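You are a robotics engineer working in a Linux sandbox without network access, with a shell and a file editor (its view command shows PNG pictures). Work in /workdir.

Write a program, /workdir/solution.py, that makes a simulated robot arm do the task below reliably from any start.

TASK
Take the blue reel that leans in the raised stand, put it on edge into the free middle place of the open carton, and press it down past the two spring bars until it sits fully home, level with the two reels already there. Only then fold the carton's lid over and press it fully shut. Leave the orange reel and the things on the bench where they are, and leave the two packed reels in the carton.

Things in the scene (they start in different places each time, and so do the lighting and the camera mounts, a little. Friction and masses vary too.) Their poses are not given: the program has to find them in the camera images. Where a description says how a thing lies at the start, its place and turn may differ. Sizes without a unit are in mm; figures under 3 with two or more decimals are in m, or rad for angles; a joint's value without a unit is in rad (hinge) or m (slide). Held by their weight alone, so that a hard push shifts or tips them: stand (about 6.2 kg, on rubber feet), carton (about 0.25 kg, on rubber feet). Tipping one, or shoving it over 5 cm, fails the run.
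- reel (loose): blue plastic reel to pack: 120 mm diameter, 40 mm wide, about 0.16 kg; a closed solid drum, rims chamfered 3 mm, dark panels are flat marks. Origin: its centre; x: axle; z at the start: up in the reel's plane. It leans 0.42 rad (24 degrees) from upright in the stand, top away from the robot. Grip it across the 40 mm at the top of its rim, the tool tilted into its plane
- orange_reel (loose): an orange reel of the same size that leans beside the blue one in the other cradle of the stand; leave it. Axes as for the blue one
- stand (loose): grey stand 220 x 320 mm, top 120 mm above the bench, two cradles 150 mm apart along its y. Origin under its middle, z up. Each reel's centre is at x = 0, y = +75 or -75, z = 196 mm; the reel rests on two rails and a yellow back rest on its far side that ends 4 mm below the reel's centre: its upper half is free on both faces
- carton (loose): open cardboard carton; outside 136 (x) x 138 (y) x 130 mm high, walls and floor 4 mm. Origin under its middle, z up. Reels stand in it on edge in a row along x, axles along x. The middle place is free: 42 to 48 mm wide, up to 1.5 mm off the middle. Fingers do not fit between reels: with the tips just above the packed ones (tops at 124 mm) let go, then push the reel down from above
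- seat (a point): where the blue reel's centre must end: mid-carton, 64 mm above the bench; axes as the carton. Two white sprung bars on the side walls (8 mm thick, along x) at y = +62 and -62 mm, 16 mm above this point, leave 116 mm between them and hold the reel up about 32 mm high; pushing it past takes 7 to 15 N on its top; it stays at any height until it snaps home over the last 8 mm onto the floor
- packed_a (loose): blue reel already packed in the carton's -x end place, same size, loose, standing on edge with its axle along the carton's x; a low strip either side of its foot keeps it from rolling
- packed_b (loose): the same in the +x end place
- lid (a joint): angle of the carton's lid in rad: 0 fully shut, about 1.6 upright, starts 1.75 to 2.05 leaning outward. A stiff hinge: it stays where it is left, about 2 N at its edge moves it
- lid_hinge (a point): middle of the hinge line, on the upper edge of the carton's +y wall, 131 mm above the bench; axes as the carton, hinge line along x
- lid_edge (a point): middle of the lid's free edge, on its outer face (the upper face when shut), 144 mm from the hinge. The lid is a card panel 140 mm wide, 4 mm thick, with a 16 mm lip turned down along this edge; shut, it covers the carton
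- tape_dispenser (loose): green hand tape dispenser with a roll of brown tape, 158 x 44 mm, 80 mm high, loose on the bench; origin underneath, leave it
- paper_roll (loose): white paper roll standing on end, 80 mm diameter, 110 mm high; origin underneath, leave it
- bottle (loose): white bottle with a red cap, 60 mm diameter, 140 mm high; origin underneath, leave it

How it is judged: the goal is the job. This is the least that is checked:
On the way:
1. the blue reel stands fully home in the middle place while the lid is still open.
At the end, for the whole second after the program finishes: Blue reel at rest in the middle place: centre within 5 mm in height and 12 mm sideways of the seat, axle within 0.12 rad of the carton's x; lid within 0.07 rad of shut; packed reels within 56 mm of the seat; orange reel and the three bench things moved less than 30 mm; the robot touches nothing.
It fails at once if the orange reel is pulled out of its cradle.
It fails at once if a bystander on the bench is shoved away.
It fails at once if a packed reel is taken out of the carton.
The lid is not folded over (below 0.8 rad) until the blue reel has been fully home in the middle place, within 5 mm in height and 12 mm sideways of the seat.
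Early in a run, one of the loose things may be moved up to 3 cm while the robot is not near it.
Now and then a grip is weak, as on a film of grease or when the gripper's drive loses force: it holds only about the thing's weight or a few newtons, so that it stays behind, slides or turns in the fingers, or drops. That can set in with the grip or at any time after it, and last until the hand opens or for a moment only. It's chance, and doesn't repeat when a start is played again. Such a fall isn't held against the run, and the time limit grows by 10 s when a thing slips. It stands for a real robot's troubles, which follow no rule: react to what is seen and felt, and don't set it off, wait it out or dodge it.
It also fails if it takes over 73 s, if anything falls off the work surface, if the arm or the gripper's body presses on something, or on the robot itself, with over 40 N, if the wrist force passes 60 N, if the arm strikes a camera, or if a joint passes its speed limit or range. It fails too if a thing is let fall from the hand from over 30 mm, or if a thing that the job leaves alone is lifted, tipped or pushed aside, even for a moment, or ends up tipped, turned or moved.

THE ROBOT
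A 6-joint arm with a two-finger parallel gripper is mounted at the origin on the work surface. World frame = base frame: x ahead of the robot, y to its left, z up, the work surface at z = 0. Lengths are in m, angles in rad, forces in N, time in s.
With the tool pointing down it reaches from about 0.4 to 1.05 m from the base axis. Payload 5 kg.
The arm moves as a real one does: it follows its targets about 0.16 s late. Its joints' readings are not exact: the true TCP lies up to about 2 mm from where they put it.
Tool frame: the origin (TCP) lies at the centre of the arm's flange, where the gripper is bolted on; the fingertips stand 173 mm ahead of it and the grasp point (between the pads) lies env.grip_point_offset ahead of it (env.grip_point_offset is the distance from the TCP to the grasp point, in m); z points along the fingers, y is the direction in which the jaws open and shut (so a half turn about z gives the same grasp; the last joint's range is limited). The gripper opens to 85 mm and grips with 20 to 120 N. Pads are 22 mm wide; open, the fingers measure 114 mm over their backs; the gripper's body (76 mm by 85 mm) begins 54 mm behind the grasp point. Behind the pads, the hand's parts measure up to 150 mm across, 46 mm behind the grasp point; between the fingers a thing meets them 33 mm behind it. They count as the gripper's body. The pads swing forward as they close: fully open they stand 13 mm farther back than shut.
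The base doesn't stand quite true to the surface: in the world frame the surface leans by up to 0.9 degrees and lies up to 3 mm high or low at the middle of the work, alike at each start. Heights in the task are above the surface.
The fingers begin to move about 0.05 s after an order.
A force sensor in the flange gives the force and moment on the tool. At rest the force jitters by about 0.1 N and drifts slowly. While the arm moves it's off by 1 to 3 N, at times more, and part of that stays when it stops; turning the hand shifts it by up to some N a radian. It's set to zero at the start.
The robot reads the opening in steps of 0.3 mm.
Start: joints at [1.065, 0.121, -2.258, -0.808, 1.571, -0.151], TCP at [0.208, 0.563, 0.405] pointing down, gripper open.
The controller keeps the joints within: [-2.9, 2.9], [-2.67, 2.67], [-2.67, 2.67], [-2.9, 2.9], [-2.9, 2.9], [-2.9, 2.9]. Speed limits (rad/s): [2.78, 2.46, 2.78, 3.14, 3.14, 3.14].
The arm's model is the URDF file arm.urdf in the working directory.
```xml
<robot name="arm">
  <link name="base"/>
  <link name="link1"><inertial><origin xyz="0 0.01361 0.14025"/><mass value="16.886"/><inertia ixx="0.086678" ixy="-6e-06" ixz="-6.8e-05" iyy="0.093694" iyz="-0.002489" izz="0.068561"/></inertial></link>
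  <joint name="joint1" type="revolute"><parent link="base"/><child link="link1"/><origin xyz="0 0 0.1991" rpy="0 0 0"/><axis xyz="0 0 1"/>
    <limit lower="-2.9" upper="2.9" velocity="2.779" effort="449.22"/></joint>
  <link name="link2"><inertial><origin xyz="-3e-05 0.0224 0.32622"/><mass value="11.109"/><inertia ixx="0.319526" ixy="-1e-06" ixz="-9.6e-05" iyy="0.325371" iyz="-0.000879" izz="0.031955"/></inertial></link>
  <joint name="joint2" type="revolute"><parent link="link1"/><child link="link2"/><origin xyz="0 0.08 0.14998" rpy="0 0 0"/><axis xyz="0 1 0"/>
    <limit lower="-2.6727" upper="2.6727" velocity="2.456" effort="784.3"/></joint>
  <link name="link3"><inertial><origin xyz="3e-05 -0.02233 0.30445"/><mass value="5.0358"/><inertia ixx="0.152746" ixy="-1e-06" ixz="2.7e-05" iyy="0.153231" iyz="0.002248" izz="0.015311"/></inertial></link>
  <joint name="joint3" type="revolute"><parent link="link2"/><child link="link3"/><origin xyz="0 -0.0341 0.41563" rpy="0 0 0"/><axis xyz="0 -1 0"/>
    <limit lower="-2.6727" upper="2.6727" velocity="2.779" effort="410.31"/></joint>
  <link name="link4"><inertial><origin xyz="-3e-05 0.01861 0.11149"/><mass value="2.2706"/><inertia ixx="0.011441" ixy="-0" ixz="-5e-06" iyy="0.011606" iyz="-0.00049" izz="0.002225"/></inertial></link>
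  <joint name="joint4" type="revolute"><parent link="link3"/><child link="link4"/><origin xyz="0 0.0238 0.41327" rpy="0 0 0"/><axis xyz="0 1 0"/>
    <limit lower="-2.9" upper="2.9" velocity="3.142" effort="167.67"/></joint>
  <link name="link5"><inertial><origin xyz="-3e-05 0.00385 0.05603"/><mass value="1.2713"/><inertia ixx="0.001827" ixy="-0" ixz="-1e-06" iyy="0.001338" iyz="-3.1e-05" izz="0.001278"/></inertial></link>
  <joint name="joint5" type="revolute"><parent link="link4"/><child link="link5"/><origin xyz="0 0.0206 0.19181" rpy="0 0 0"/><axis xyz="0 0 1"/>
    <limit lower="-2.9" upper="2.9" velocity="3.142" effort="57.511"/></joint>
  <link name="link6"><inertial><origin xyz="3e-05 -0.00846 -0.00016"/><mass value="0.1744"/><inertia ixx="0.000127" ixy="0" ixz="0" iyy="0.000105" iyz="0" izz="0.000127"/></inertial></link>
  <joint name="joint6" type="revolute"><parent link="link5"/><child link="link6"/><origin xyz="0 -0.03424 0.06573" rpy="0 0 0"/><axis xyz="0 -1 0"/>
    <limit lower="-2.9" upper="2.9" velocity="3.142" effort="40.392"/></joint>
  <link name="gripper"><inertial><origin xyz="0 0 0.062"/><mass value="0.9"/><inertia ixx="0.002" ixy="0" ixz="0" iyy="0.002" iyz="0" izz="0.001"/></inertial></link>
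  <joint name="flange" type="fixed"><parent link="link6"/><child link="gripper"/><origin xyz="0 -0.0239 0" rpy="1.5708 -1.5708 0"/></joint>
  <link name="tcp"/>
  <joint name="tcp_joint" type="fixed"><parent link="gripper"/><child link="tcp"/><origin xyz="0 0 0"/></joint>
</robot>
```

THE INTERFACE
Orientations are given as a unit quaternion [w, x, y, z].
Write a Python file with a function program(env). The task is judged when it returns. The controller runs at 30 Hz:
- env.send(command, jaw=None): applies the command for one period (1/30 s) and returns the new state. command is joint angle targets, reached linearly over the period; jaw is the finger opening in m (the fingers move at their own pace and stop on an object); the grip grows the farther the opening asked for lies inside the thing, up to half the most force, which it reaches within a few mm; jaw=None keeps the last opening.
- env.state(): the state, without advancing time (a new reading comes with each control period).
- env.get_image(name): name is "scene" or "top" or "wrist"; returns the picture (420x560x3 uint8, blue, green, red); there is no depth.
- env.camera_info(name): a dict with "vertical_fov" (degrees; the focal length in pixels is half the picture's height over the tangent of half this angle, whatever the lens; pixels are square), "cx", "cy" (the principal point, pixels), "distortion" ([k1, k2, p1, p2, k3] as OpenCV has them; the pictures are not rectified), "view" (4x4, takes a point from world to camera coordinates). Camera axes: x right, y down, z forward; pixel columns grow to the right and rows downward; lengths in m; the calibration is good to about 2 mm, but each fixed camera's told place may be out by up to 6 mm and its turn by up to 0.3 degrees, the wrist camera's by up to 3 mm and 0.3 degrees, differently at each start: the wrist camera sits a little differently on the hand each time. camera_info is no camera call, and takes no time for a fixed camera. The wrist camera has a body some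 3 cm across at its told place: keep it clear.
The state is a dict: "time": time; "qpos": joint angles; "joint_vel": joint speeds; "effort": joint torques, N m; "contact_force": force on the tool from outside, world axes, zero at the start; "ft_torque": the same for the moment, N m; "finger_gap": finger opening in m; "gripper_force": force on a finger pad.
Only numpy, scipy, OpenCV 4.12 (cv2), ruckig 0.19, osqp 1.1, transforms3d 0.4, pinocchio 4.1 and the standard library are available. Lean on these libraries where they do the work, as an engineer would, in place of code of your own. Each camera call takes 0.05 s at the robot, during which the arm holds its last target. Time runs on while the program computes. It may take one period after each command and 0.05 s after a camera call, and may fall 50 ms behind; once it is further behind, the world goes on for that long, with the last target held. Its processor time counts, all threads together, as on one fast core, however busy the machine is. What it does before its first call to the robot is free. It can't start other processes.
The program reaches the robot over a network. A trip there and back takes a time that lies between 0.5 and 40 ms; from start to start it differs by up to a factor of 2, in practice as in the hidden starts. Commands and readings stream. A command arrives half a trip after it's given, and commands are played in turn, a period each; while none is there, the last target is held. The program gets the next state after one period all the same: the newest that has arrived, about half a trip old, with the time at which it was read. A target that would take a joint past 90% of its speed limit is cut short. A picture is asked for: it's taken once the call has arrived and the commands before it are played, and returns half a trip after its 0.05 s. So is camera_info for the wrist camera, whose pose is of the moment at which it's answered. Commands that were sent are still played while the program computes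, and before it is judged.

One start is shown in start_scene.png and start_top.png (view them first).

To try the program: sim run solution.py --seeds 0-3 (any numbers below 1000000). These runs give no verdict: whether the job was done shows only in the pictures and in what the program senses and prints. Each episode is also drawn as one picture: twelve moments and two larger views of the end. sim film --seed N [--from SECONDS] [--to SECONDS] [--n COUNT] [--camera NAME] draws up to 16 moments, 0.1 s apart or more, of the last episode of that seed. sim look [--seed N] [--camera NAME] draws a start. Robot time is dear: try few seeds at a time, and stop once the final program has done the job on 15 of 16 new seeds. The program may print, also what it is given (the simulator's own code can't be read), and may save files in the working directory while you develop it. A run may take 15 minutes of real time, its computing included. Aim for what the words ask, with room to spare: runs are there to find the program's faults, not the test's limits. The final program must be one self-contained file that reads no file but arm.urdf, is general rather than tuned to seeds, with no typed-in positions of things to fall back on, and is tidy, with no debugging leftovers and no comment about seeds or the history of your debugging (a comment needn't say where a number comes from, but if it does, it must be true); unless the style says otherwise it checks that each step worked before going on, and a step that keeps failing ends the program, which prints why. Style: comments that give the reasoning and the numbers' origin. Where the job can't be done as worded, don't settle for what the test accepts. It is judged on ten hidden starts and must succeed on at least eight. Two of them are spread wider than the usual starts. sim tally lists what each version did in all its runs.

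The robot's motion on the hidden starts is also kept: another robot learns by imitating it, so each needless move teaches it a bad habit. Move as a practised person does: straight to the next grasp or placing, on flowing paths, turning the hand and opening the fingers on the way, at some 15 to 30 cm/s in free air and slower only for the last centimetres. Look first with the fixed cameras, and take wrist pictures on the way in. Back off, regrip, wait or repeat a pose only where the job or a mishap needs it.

View /workdir/start_scene.png

View /workdir/start_top.png

```bash
cd /workdir; ls -la; cat arm.urdf | head -60; sim --help; which python python3; python3 -V; nproc
```

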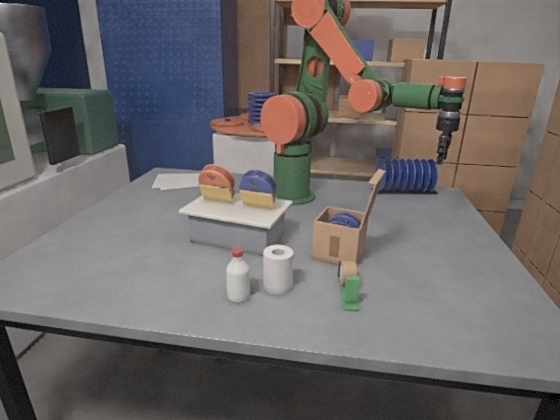

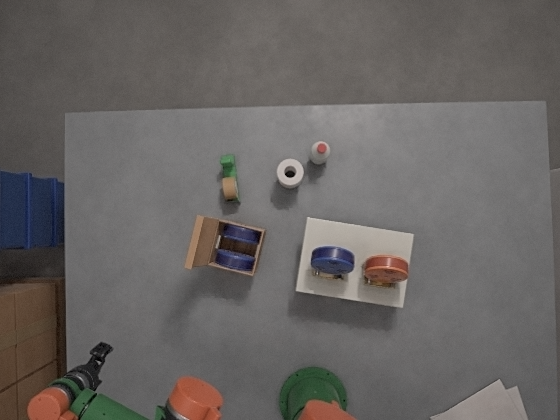

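```text
total 600
drwxr-xr-x  3 agent agent   4096 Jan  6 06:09 .
drwxr-xr-x 23 root  root    4096 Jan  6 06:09 ..
-rw-r--r--  1 agent agent   3058 Jan  1  1970 arm.urdf
drwxr-xr-x  2 agent agent   4096 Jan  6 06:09 pics
-rw-r--r--  1 agent agent 313545 Jan  1  1970 start_scene.png
-rw-r--r--  1 agent agent 281280 Jan  1  1970 start_top.png
<robot name="arm">
  <link name="base"/>
  <link name="link1"><inertial><origin xyz="0 0.01361 0.14025"/><mass value="16.886"/><inertia ixx="0.086678" ixy="-6e-06" ixz="-6.8e-05" iyy="0.093694" iyz="-0.002489" izz="0.068561"/></inertial></link>
  <joint name="joint1" type="revolute"><parent link="base"/><child link="link1"/><origin xyz="0 0 0.1991" rpy="0 0 0"/><axis xyz="0 0 1"/>
    <limit lower="-2.9" upper="2.9" velocity="2.779" effort="449.22"/></joint>
  <link name="link2"><inertial><origin xyz="-3e-05 0.0224 0.32622"/><mass value="11.109"/><inertia ixx="0.319526" ixy="-1e-06" ixz="-9.6e-05" iyy="0.325371" iyz="-0.000879" izz="0.031955"/></inertial></link>
  <joint name="joint2" type="revolute"><parent link="link1"/><child link="link2"/><origin xyz="0 0.08 0.14998" rpy="0 0 0"/><axis xyz="0 1 0"/>
    <limit lower="-2.6727" upper="2.6727" velocity="2.456" effort="784.3"/></joint>
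  <link name="link3"><inertial><origin xyz="3e-05 -0.02233 0.30445"/><mass value="5.0358"/><inertia ixx="0.152746" ixy="-1e-06" ixz="2.7e-05" iyy="0.153231" iyz="0.002248" izz="0.015311"/></inertial></link>
  <joint name="joint3" type="revolute"><parent link="link2"/><child link="link3"/><origin xyz="0 -0.0341 0.41563" rpy="0 0 0"/><axis xyz="0 -1 0"/>
    <limit lower="-2.6727" upper="2.6727" velocity="2.779" effort="410.31"/></joint>
  <link name="link4"><inertial><origin xyz="-3e-05 0.01861 0.11149"/><mass value="2.2706"/><inertia ixx="0.011441" ixy="-0" ixz="-5e-06" iyy="0.011606" iyz="-0.00049" izz="0.002225"/></inertial></link>
  <joint name="joint4" type="revolute"><parent link="link3"/><child link="link4"/><origin xyz="0 0.0238 0.41327" rpy="0 0 0"/><axis xyz="0 1 0"/>
    <limit lower="-2.9" upper="2.9" velocity="3.142" effort="167.67"/></joint>
  <link name="link5"><inertial><origin xyz="-3e-05 0.00385 0.05603"/><mass value="1.2713"/><inertia ixx="0.001827" ixy="-0" ixz="-1e-06" iyy="0.001338" iyz="-3.1e-05" izz="0.001278"/></inertial></link>
  <joint name="joint5" type="revolute"><parent link="link4"/><child link="link5"/><origin xyz="0 0.0206 0.19181" rpy="0 0 0"/><axis xyz="0 0 1"/>
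    <limit lower="-2.9" upper="2.9" velocity="3.142" effort="57.511"/></joint>
  <link name="link6"><inertial><origin xyz="3e-05 -0.00846 -0.00016"/><mass value="0.1744"/><inertia ixx="0.000127" ixy="0" ixz="0" iyy="0.000105" iyz="0" izz="0.000127"/></inertial></link>
  <joint name="joint6" type="revolute"><parent link="link5"/><child link="link6"/><origin xyz="0 -0.03424 0.06573" rpy="0 0 0"/><axis xyz="0 -1 0"/>
    <limit lower="-2.9" upper="2.9" velocity="3.142" effort="40.392"/></joint>
  <link name="gripper"><inertial><origin xyz="0 0 0.062"/><mass value="0.9"/><inertia ixx="0.002" ixy="0" ixz="0" iyy="0.002" iyz="0" izz="0.001"/></inertial></link>
  <joint name="flange" type="fixed"><parent link="link6"/><child link="gripper"/><origin xyz="0 -0.0239 0" rpy="1.5708 -1.5708 0"/></joint>
  <link name="tcp"/>
  <joint name="tcp_joint" type="fixed"><parent link="gripper"/><child link="tcp"/><origin xyz="0 0 0"/></joint>
</robot>usage: sim [-h] {run,look,film,tally} ...

positional arguments:
  {run,look,film,tally}

options:
  -h, --help            show this help message and exit
/bin/python
/bin/python3
Python 3.13.15
4
```

```bash
cd /workdir; for c in run look film tally; do sim $c --help; done; ls pics; for s in 0 1 2 3; do sim look --seed $s; done; ls -la pics; python -c "import matplotlib" ; sim tally
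```

```text
usage: sim run [-h] [--seeds SEEDS] [--film] program

positional arguments:
  program

options:
  -h, --help     show this help message and exit
  --seeds SEEDS
  --film
usage: sim look [-h] [--seed SEED] [--camera CAMERA]

options:
  -h, --help       show this help message and exit
  --seed SEED
  --camera CAMERA
usage: sim film [-h] [--seed SEED] [--from START] [--to STOP] [--n N]
                [--camera CAMERA]

options:
  -h, --help       show this help message and exit
  --seed SEED
  --from START
  --to STOP
  --n N
  --camera CAMERA
usage: sim tally [-h] [program]

positional arguments:
  program

options:
  -h, --help  show this help message and exit
picture: /workdir/pics/look_1.png
picture: /workdir/pics/look_2.png
picture: /workdir/pics/look_3.png
picture: /workdir/pics/look_4.png
total 1268
drwxr-xr-x 2 agent agent   4096 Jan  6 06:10 .
drwxr-xr-x 3 agent agent   4096 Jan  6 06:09 ..
-rw-r--r-- 1 agent agent 317113 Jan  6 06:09 look_1.png
-rw-r--r-- 1 agent agent 328440 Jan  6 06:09 look_2.png
-rw-r--r-- 1 agent agent 317418 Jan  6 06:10 look_3.png
-rw-r--r-- 1 agent agent 317712 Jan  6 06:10 look_4.png
no runs yet
Traceback (most recent call last):
  File "<string>", line 1, in <module>
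    import matplotlib
ModuleNotFoundError: No module named 'matplotlib'
```

```bash
cd /workdir; for s in 0 1 2 3 4 5 6 7; do sim look --seed $s --camera top; done; sim look --seed 0 --camera wrist; python -c "
import cv2,numpy as np
a=[cv2.imread(f'pics/look_{i}.png') for i in range(1,14)]
print([x.shape for x in a])
cv2.imwrite('m1.png',np.vstack([np.hstack(a[0:2]),np.hstack(a[2:4])]))
cv2.imwrite('m2.png',np.vstack([np.hstack(a[4:7]),np.hstack(a[7:10]),np.hstack(a[10:13])]))
"
```

View /workdir/m1.png

View /workdir/m2.png

```text
picture: /workdir/pics/look_5.png
picture: /workdir/pics/look_6.png
picture: /workdir/pics/look_7.png
picture: /workdir/pics/look_8.png
picture: /workdir/pics/look_9.png
picture: /workdir/pics/look_10.png
picture: /workdir/pics/look_11.png
picture: /workdir/pics/look_12.png
picture: /workdir/pics/look_13.png
[(420, 560, 3), (420, 560, 3), (420, 560, 3), (420, 560, 3), (420, 560, 3), (420, 560, 3), (420, 560, 3), (420, 560, 3), (420, 560, 3), (420, 560, 3), (420, 560, 3), (420, 560, 3), (420, 560, 3)]
```

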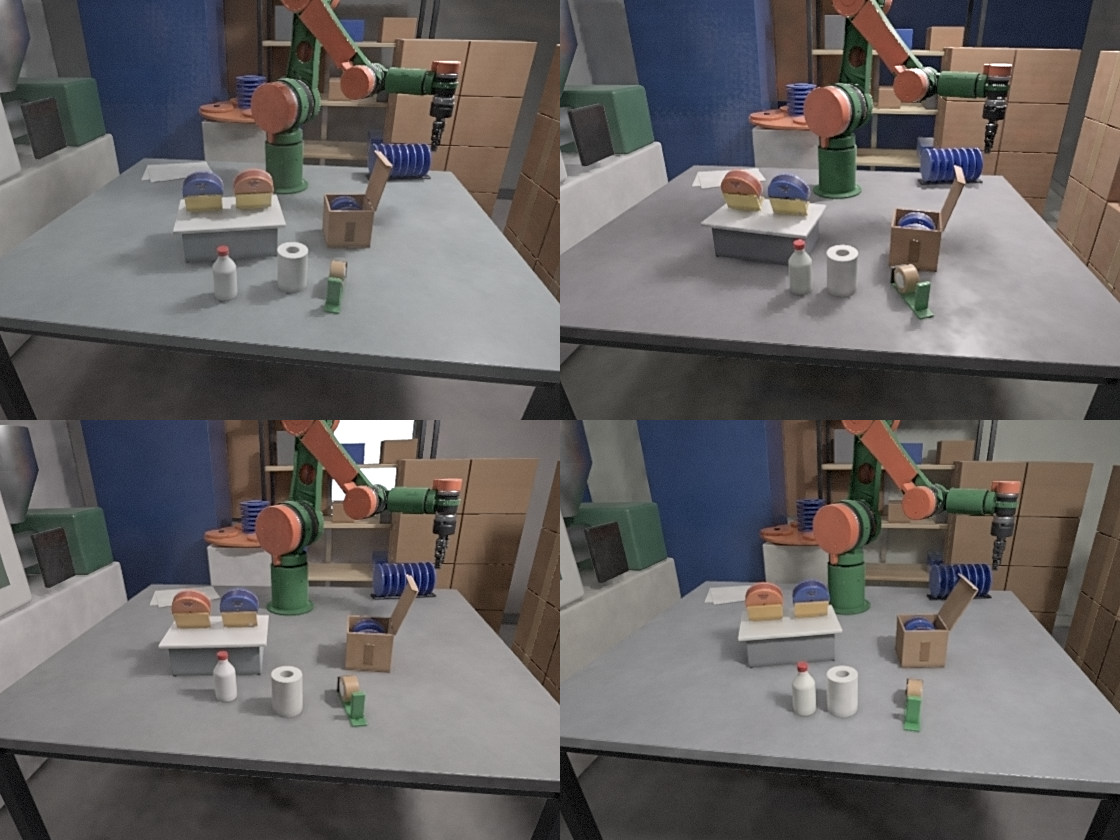

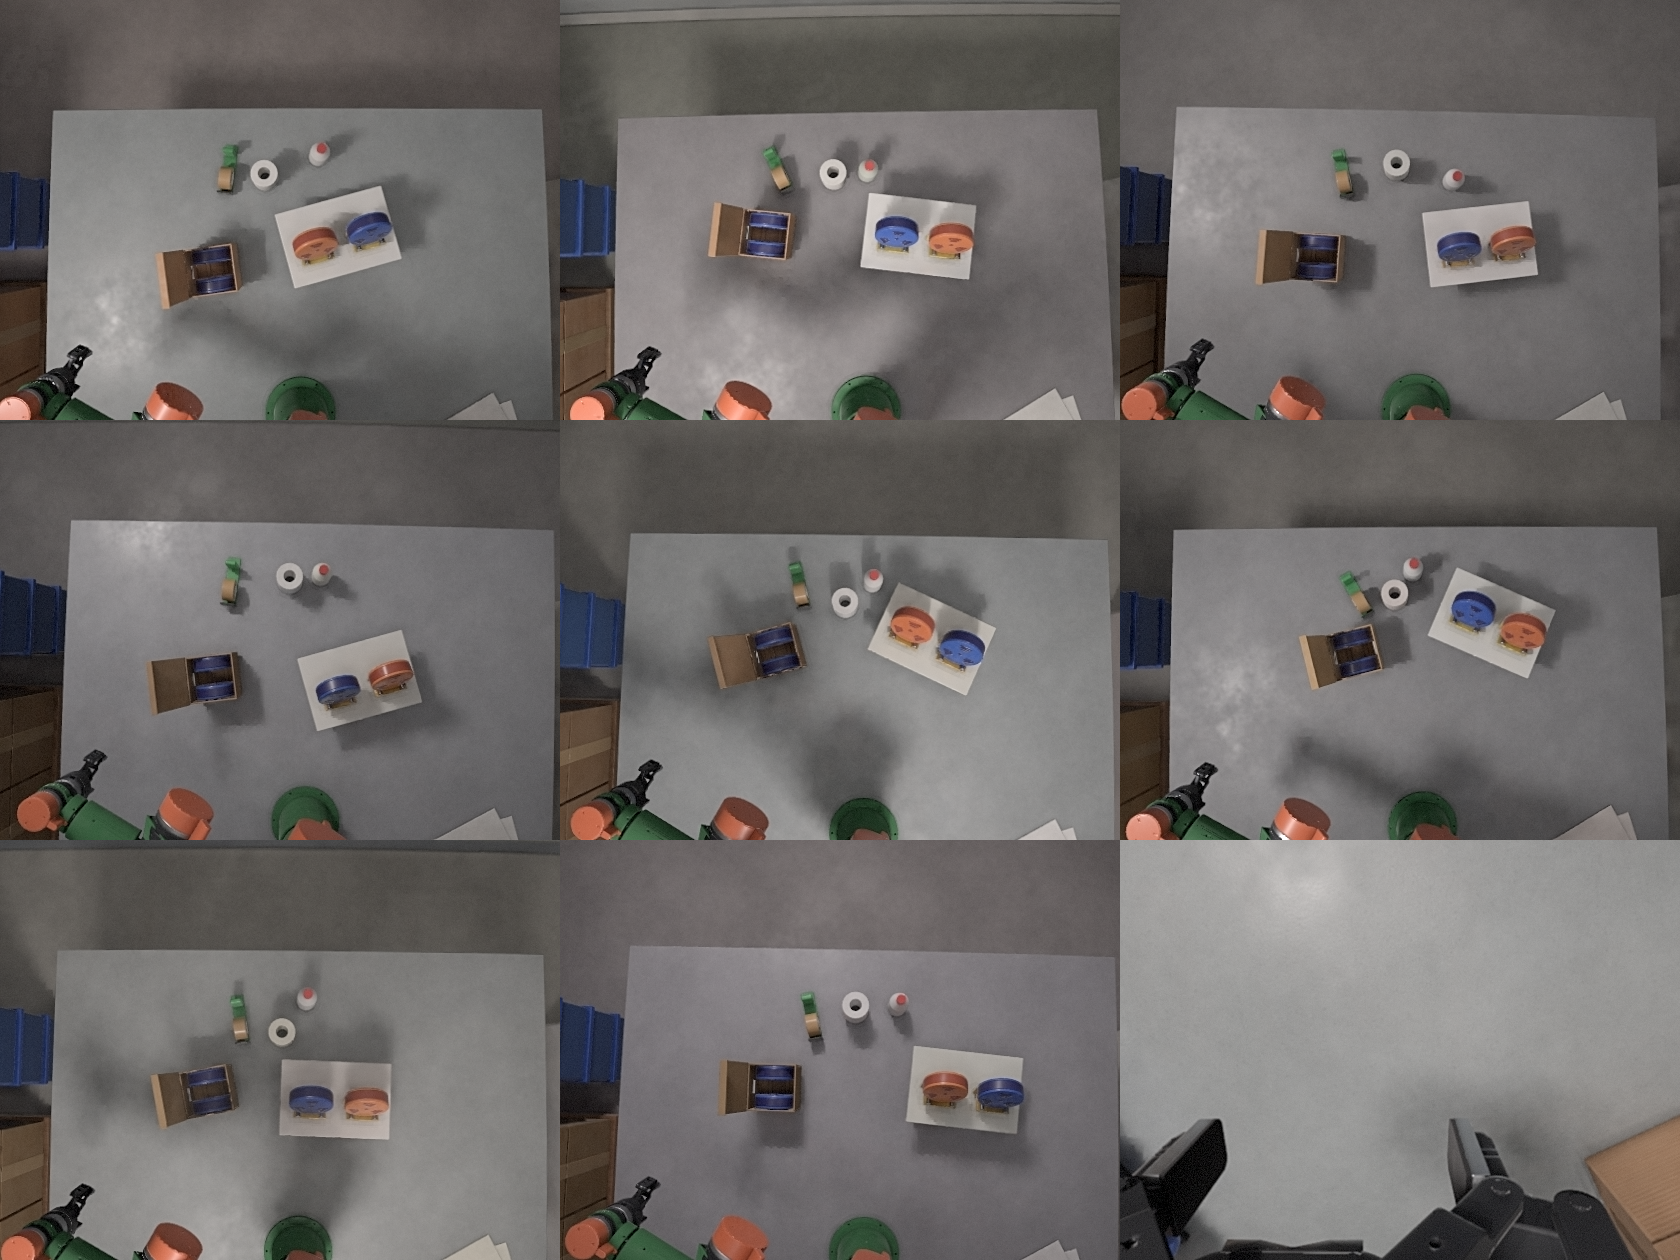

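```bash
cd /workdir; mkdir -p data; cat > probe0.py <<'E'
import numpy as np, cv2, pickle, time, os
def program(env):
    d={}
    s=env.state(); d['state']=s
    for n in ('top','scene','wrist'):
        d[n]=(env.get_image(n),env.camera_info(n))
    d['off']=env.grip_point_offset
    k=len([f for f in os.listdir('data') if f.startswith('p0_')])
    pickle.dump(d,open(f'data/p0_{time.time():.3f}.pkl','wb'))
    print(s,d['off']); print([x for x in dir(env) if not x.startswith('_')])
    for n in ('top','scene','wrist'): print(n,d[n][1])
E
sim run probe0.py --seeds 0-1; ls data
```

```text
seed 0: ran (1.47 s)
  peaks (forces smoothed over 0.04 s; joint_speed as a share of its limit): {'wrist_N': 0.03, 'joint_speed': 0.0}
  printed:
    {'time': 0.0, 'qpos': array([ 1.0648994 ,  0.12127061, -2.25867242, -0.80800372,  1.5707995 ,
           -0.1511041 ]), 'joint_vel': array([ 8.42987718e-04, -3.55775112e-04, -1.80938671e-03, -4.57726427e-04,
           -9.86843241e-04, -4.57154394e-05]), 'effort': array([-4.07307005e-02, -5.23250315e+01,  3.19359023e+01, -8.39932236e+00,
           -2.12919241e-03,  1.66113202e-02]), 'contact_force': array([0., 0., 0.]), 'ft_torque': array([-5.23877077e-05, -7.37111784e-04,  4.45886584e-04]), 'gripper_force': 0.0, 'finger_gap': 0.085398} 0.1547
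    ['MotionError', 'camera_info', 'get_image', 'grip_point_offset', 'send', 'state']
    top {'vertical_fov': 52.7833174994939, 'cx': 286.2654111268726, 'cy': 209.70965256717997, 'distortion': array([-0.0426791,  0.       ,  0.       ,  0.       ,  0.       ]), 'view': array([[-0.00733828, -0.99989286,  0.01266555,  0.04624845],
           [-0.99817968,  0.0065663 , -0.05995165,  0.62857194],
           [ 0.05986206, -0.01308244, -0.99812093,  1.29982016],
           [ 0.        ,  0.        ,  0.        ,  1.        ]])}
    scene {'vertical_fov': 57.90806047782086, 'cx': 279.12160445922973, 'cy': 212.03615576489764, 'distortion': array([-0.02931597,  0.        ,  0.        ,  0.        ,  0.        ]), 'view': array([[-0.1239636 ,  0.99228252, -0.00290214,  0.01724538],
           [ 0.42386548,  0.05030765, -0.90432693, -0.11238163],
           [-0.89720181, -0.11333374, -0.42683063,  1.69738908],
           [ 0.        ,  0.        ,  0.        ,  1.        ]])}
    wrist {'vertical_fov': 57.65524021976055, 'cx': 277.67274166326797, 'cy': 205.3312166355085, 'distortion': array([-0.02876458,  0.        ,  0.        ,  0.        ,  0.        ]), 'view': array([[ 9.37747518e-01, -3.47317700e-01, -8.78697866e-05,
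            -2.49905401e-02],
           [-3.31516928e-01, -8.95161286e-01,  2.97964424e-01,
             5.33747285e-01],
           [-1.03566976e-01, -2.79386269e-01, -9.54576971e-01,
             5.58242110e-01],
           [ 0.00000000e+00,  0.00000000e+00,  0.00000000e+00,
             1.00000000e+00]])}
seed 1: ran (1.47 s)
  peaks (forces smoothed over 0.04 s; joint_speed as a share of its limit): {'wrist_N': 0.03, 'joint_speed': 0.0}
  printed:
    {'time': 0.0, 'qpos': array([ 1.06490135,  0.1212724 , -2.25867513, -0.80800565,  1.57080005,
           -0.15109896]), 'joint_vel': array([-1.60655110e-04,  3.51723086e-04, -1.59532700e-03,  8.59086016e-05,
            1.80598147e-03,  1.22065133e-03]), 'effort': array([-3.17286669e-02, -5.23794667e+01,  3.19564481e+01, -8.39315751e+00,
            4.37431672e-02,  3.86638404e-02]), 'contact_force': array([0., 0., 0.]), 'ft_torque': array([0.00854354, 0.00569537, 0.0032193 ]), 'gripper_force': 0.0, 'finger_gap': 0.085398} 0.1547
    ['MotionError', 'camera_info', 'get_image', 'grip_point_offset', 'send', 'state']
    top {'vertical_fov': 52.7833174994939, 'cx': 286.2654111268726, 'cy': 209.70965256717997, 'distortion': array([-0.0426791,  0.       ,  0.       ,  0.       ,  0.       ]), 'view': array([[-0.02014612, -0.99976219,  0.00834893,  0.06931044],
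           [-0.99737166,  0.01951524, -0.06977766,  0.62431922],
           [ 0.06959814, -0.00973274, -0.99752763,  1.31573267],
           [ 0.        ,  0.        ,  0.        ,  1.        ]])}
    scene {'vertical_fov': 57.90806047782086, 'cx': 279.12160445922973, 'cy': 212.03615576489764, 'distortion': array([-0.02931597,  0.        ,  0.        ,  0.        ,  0.        ]), 'view': array([[-9.38630668e-02,  9.95583927e-01, -1.53931712e-03,
            -9.62210125e-03],
           [ 4.02423407e-01,  3.65259450e-02, -9.14724689e-01,
            -1.04878983e-01],
           [-9.10628973e-01, -8.64783218e-02, -4.04074713e-01,
             1.68462816e+00],
           [ 0.00000000e+00,  0.00000000e+00,  0.00000000e+00,
             1.00000000e+00]])}
    wrist {'vertical_fov': 57.65524021976055, 'cx': 277.67274166326797, 'cy': 205.3312166355085, 'distortion': array([-0.02876458,  0.        ,  0.        ,  0.        ,  0.        ]), 'view': array([[ 9.37747554e-01, -3.47317602e-01, -8.98045248e-05,
            -2.49914370e-02],
           [-3.31514849e-01, -8.95157622e-01,  2.97977743e-01,
             5.33742745e-01],
           [-1.03573305e-01, -2.79398129e-01, -9.54572814e-01,
             5.58239907e-01],
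           [ 0.00000000e+00,  0.00000000e+00,  0.00000000e+00,
             1.00000000e+00]])}
2 run
p0_1799215863.024.pkl
p0_1799215863.489.pkl
```

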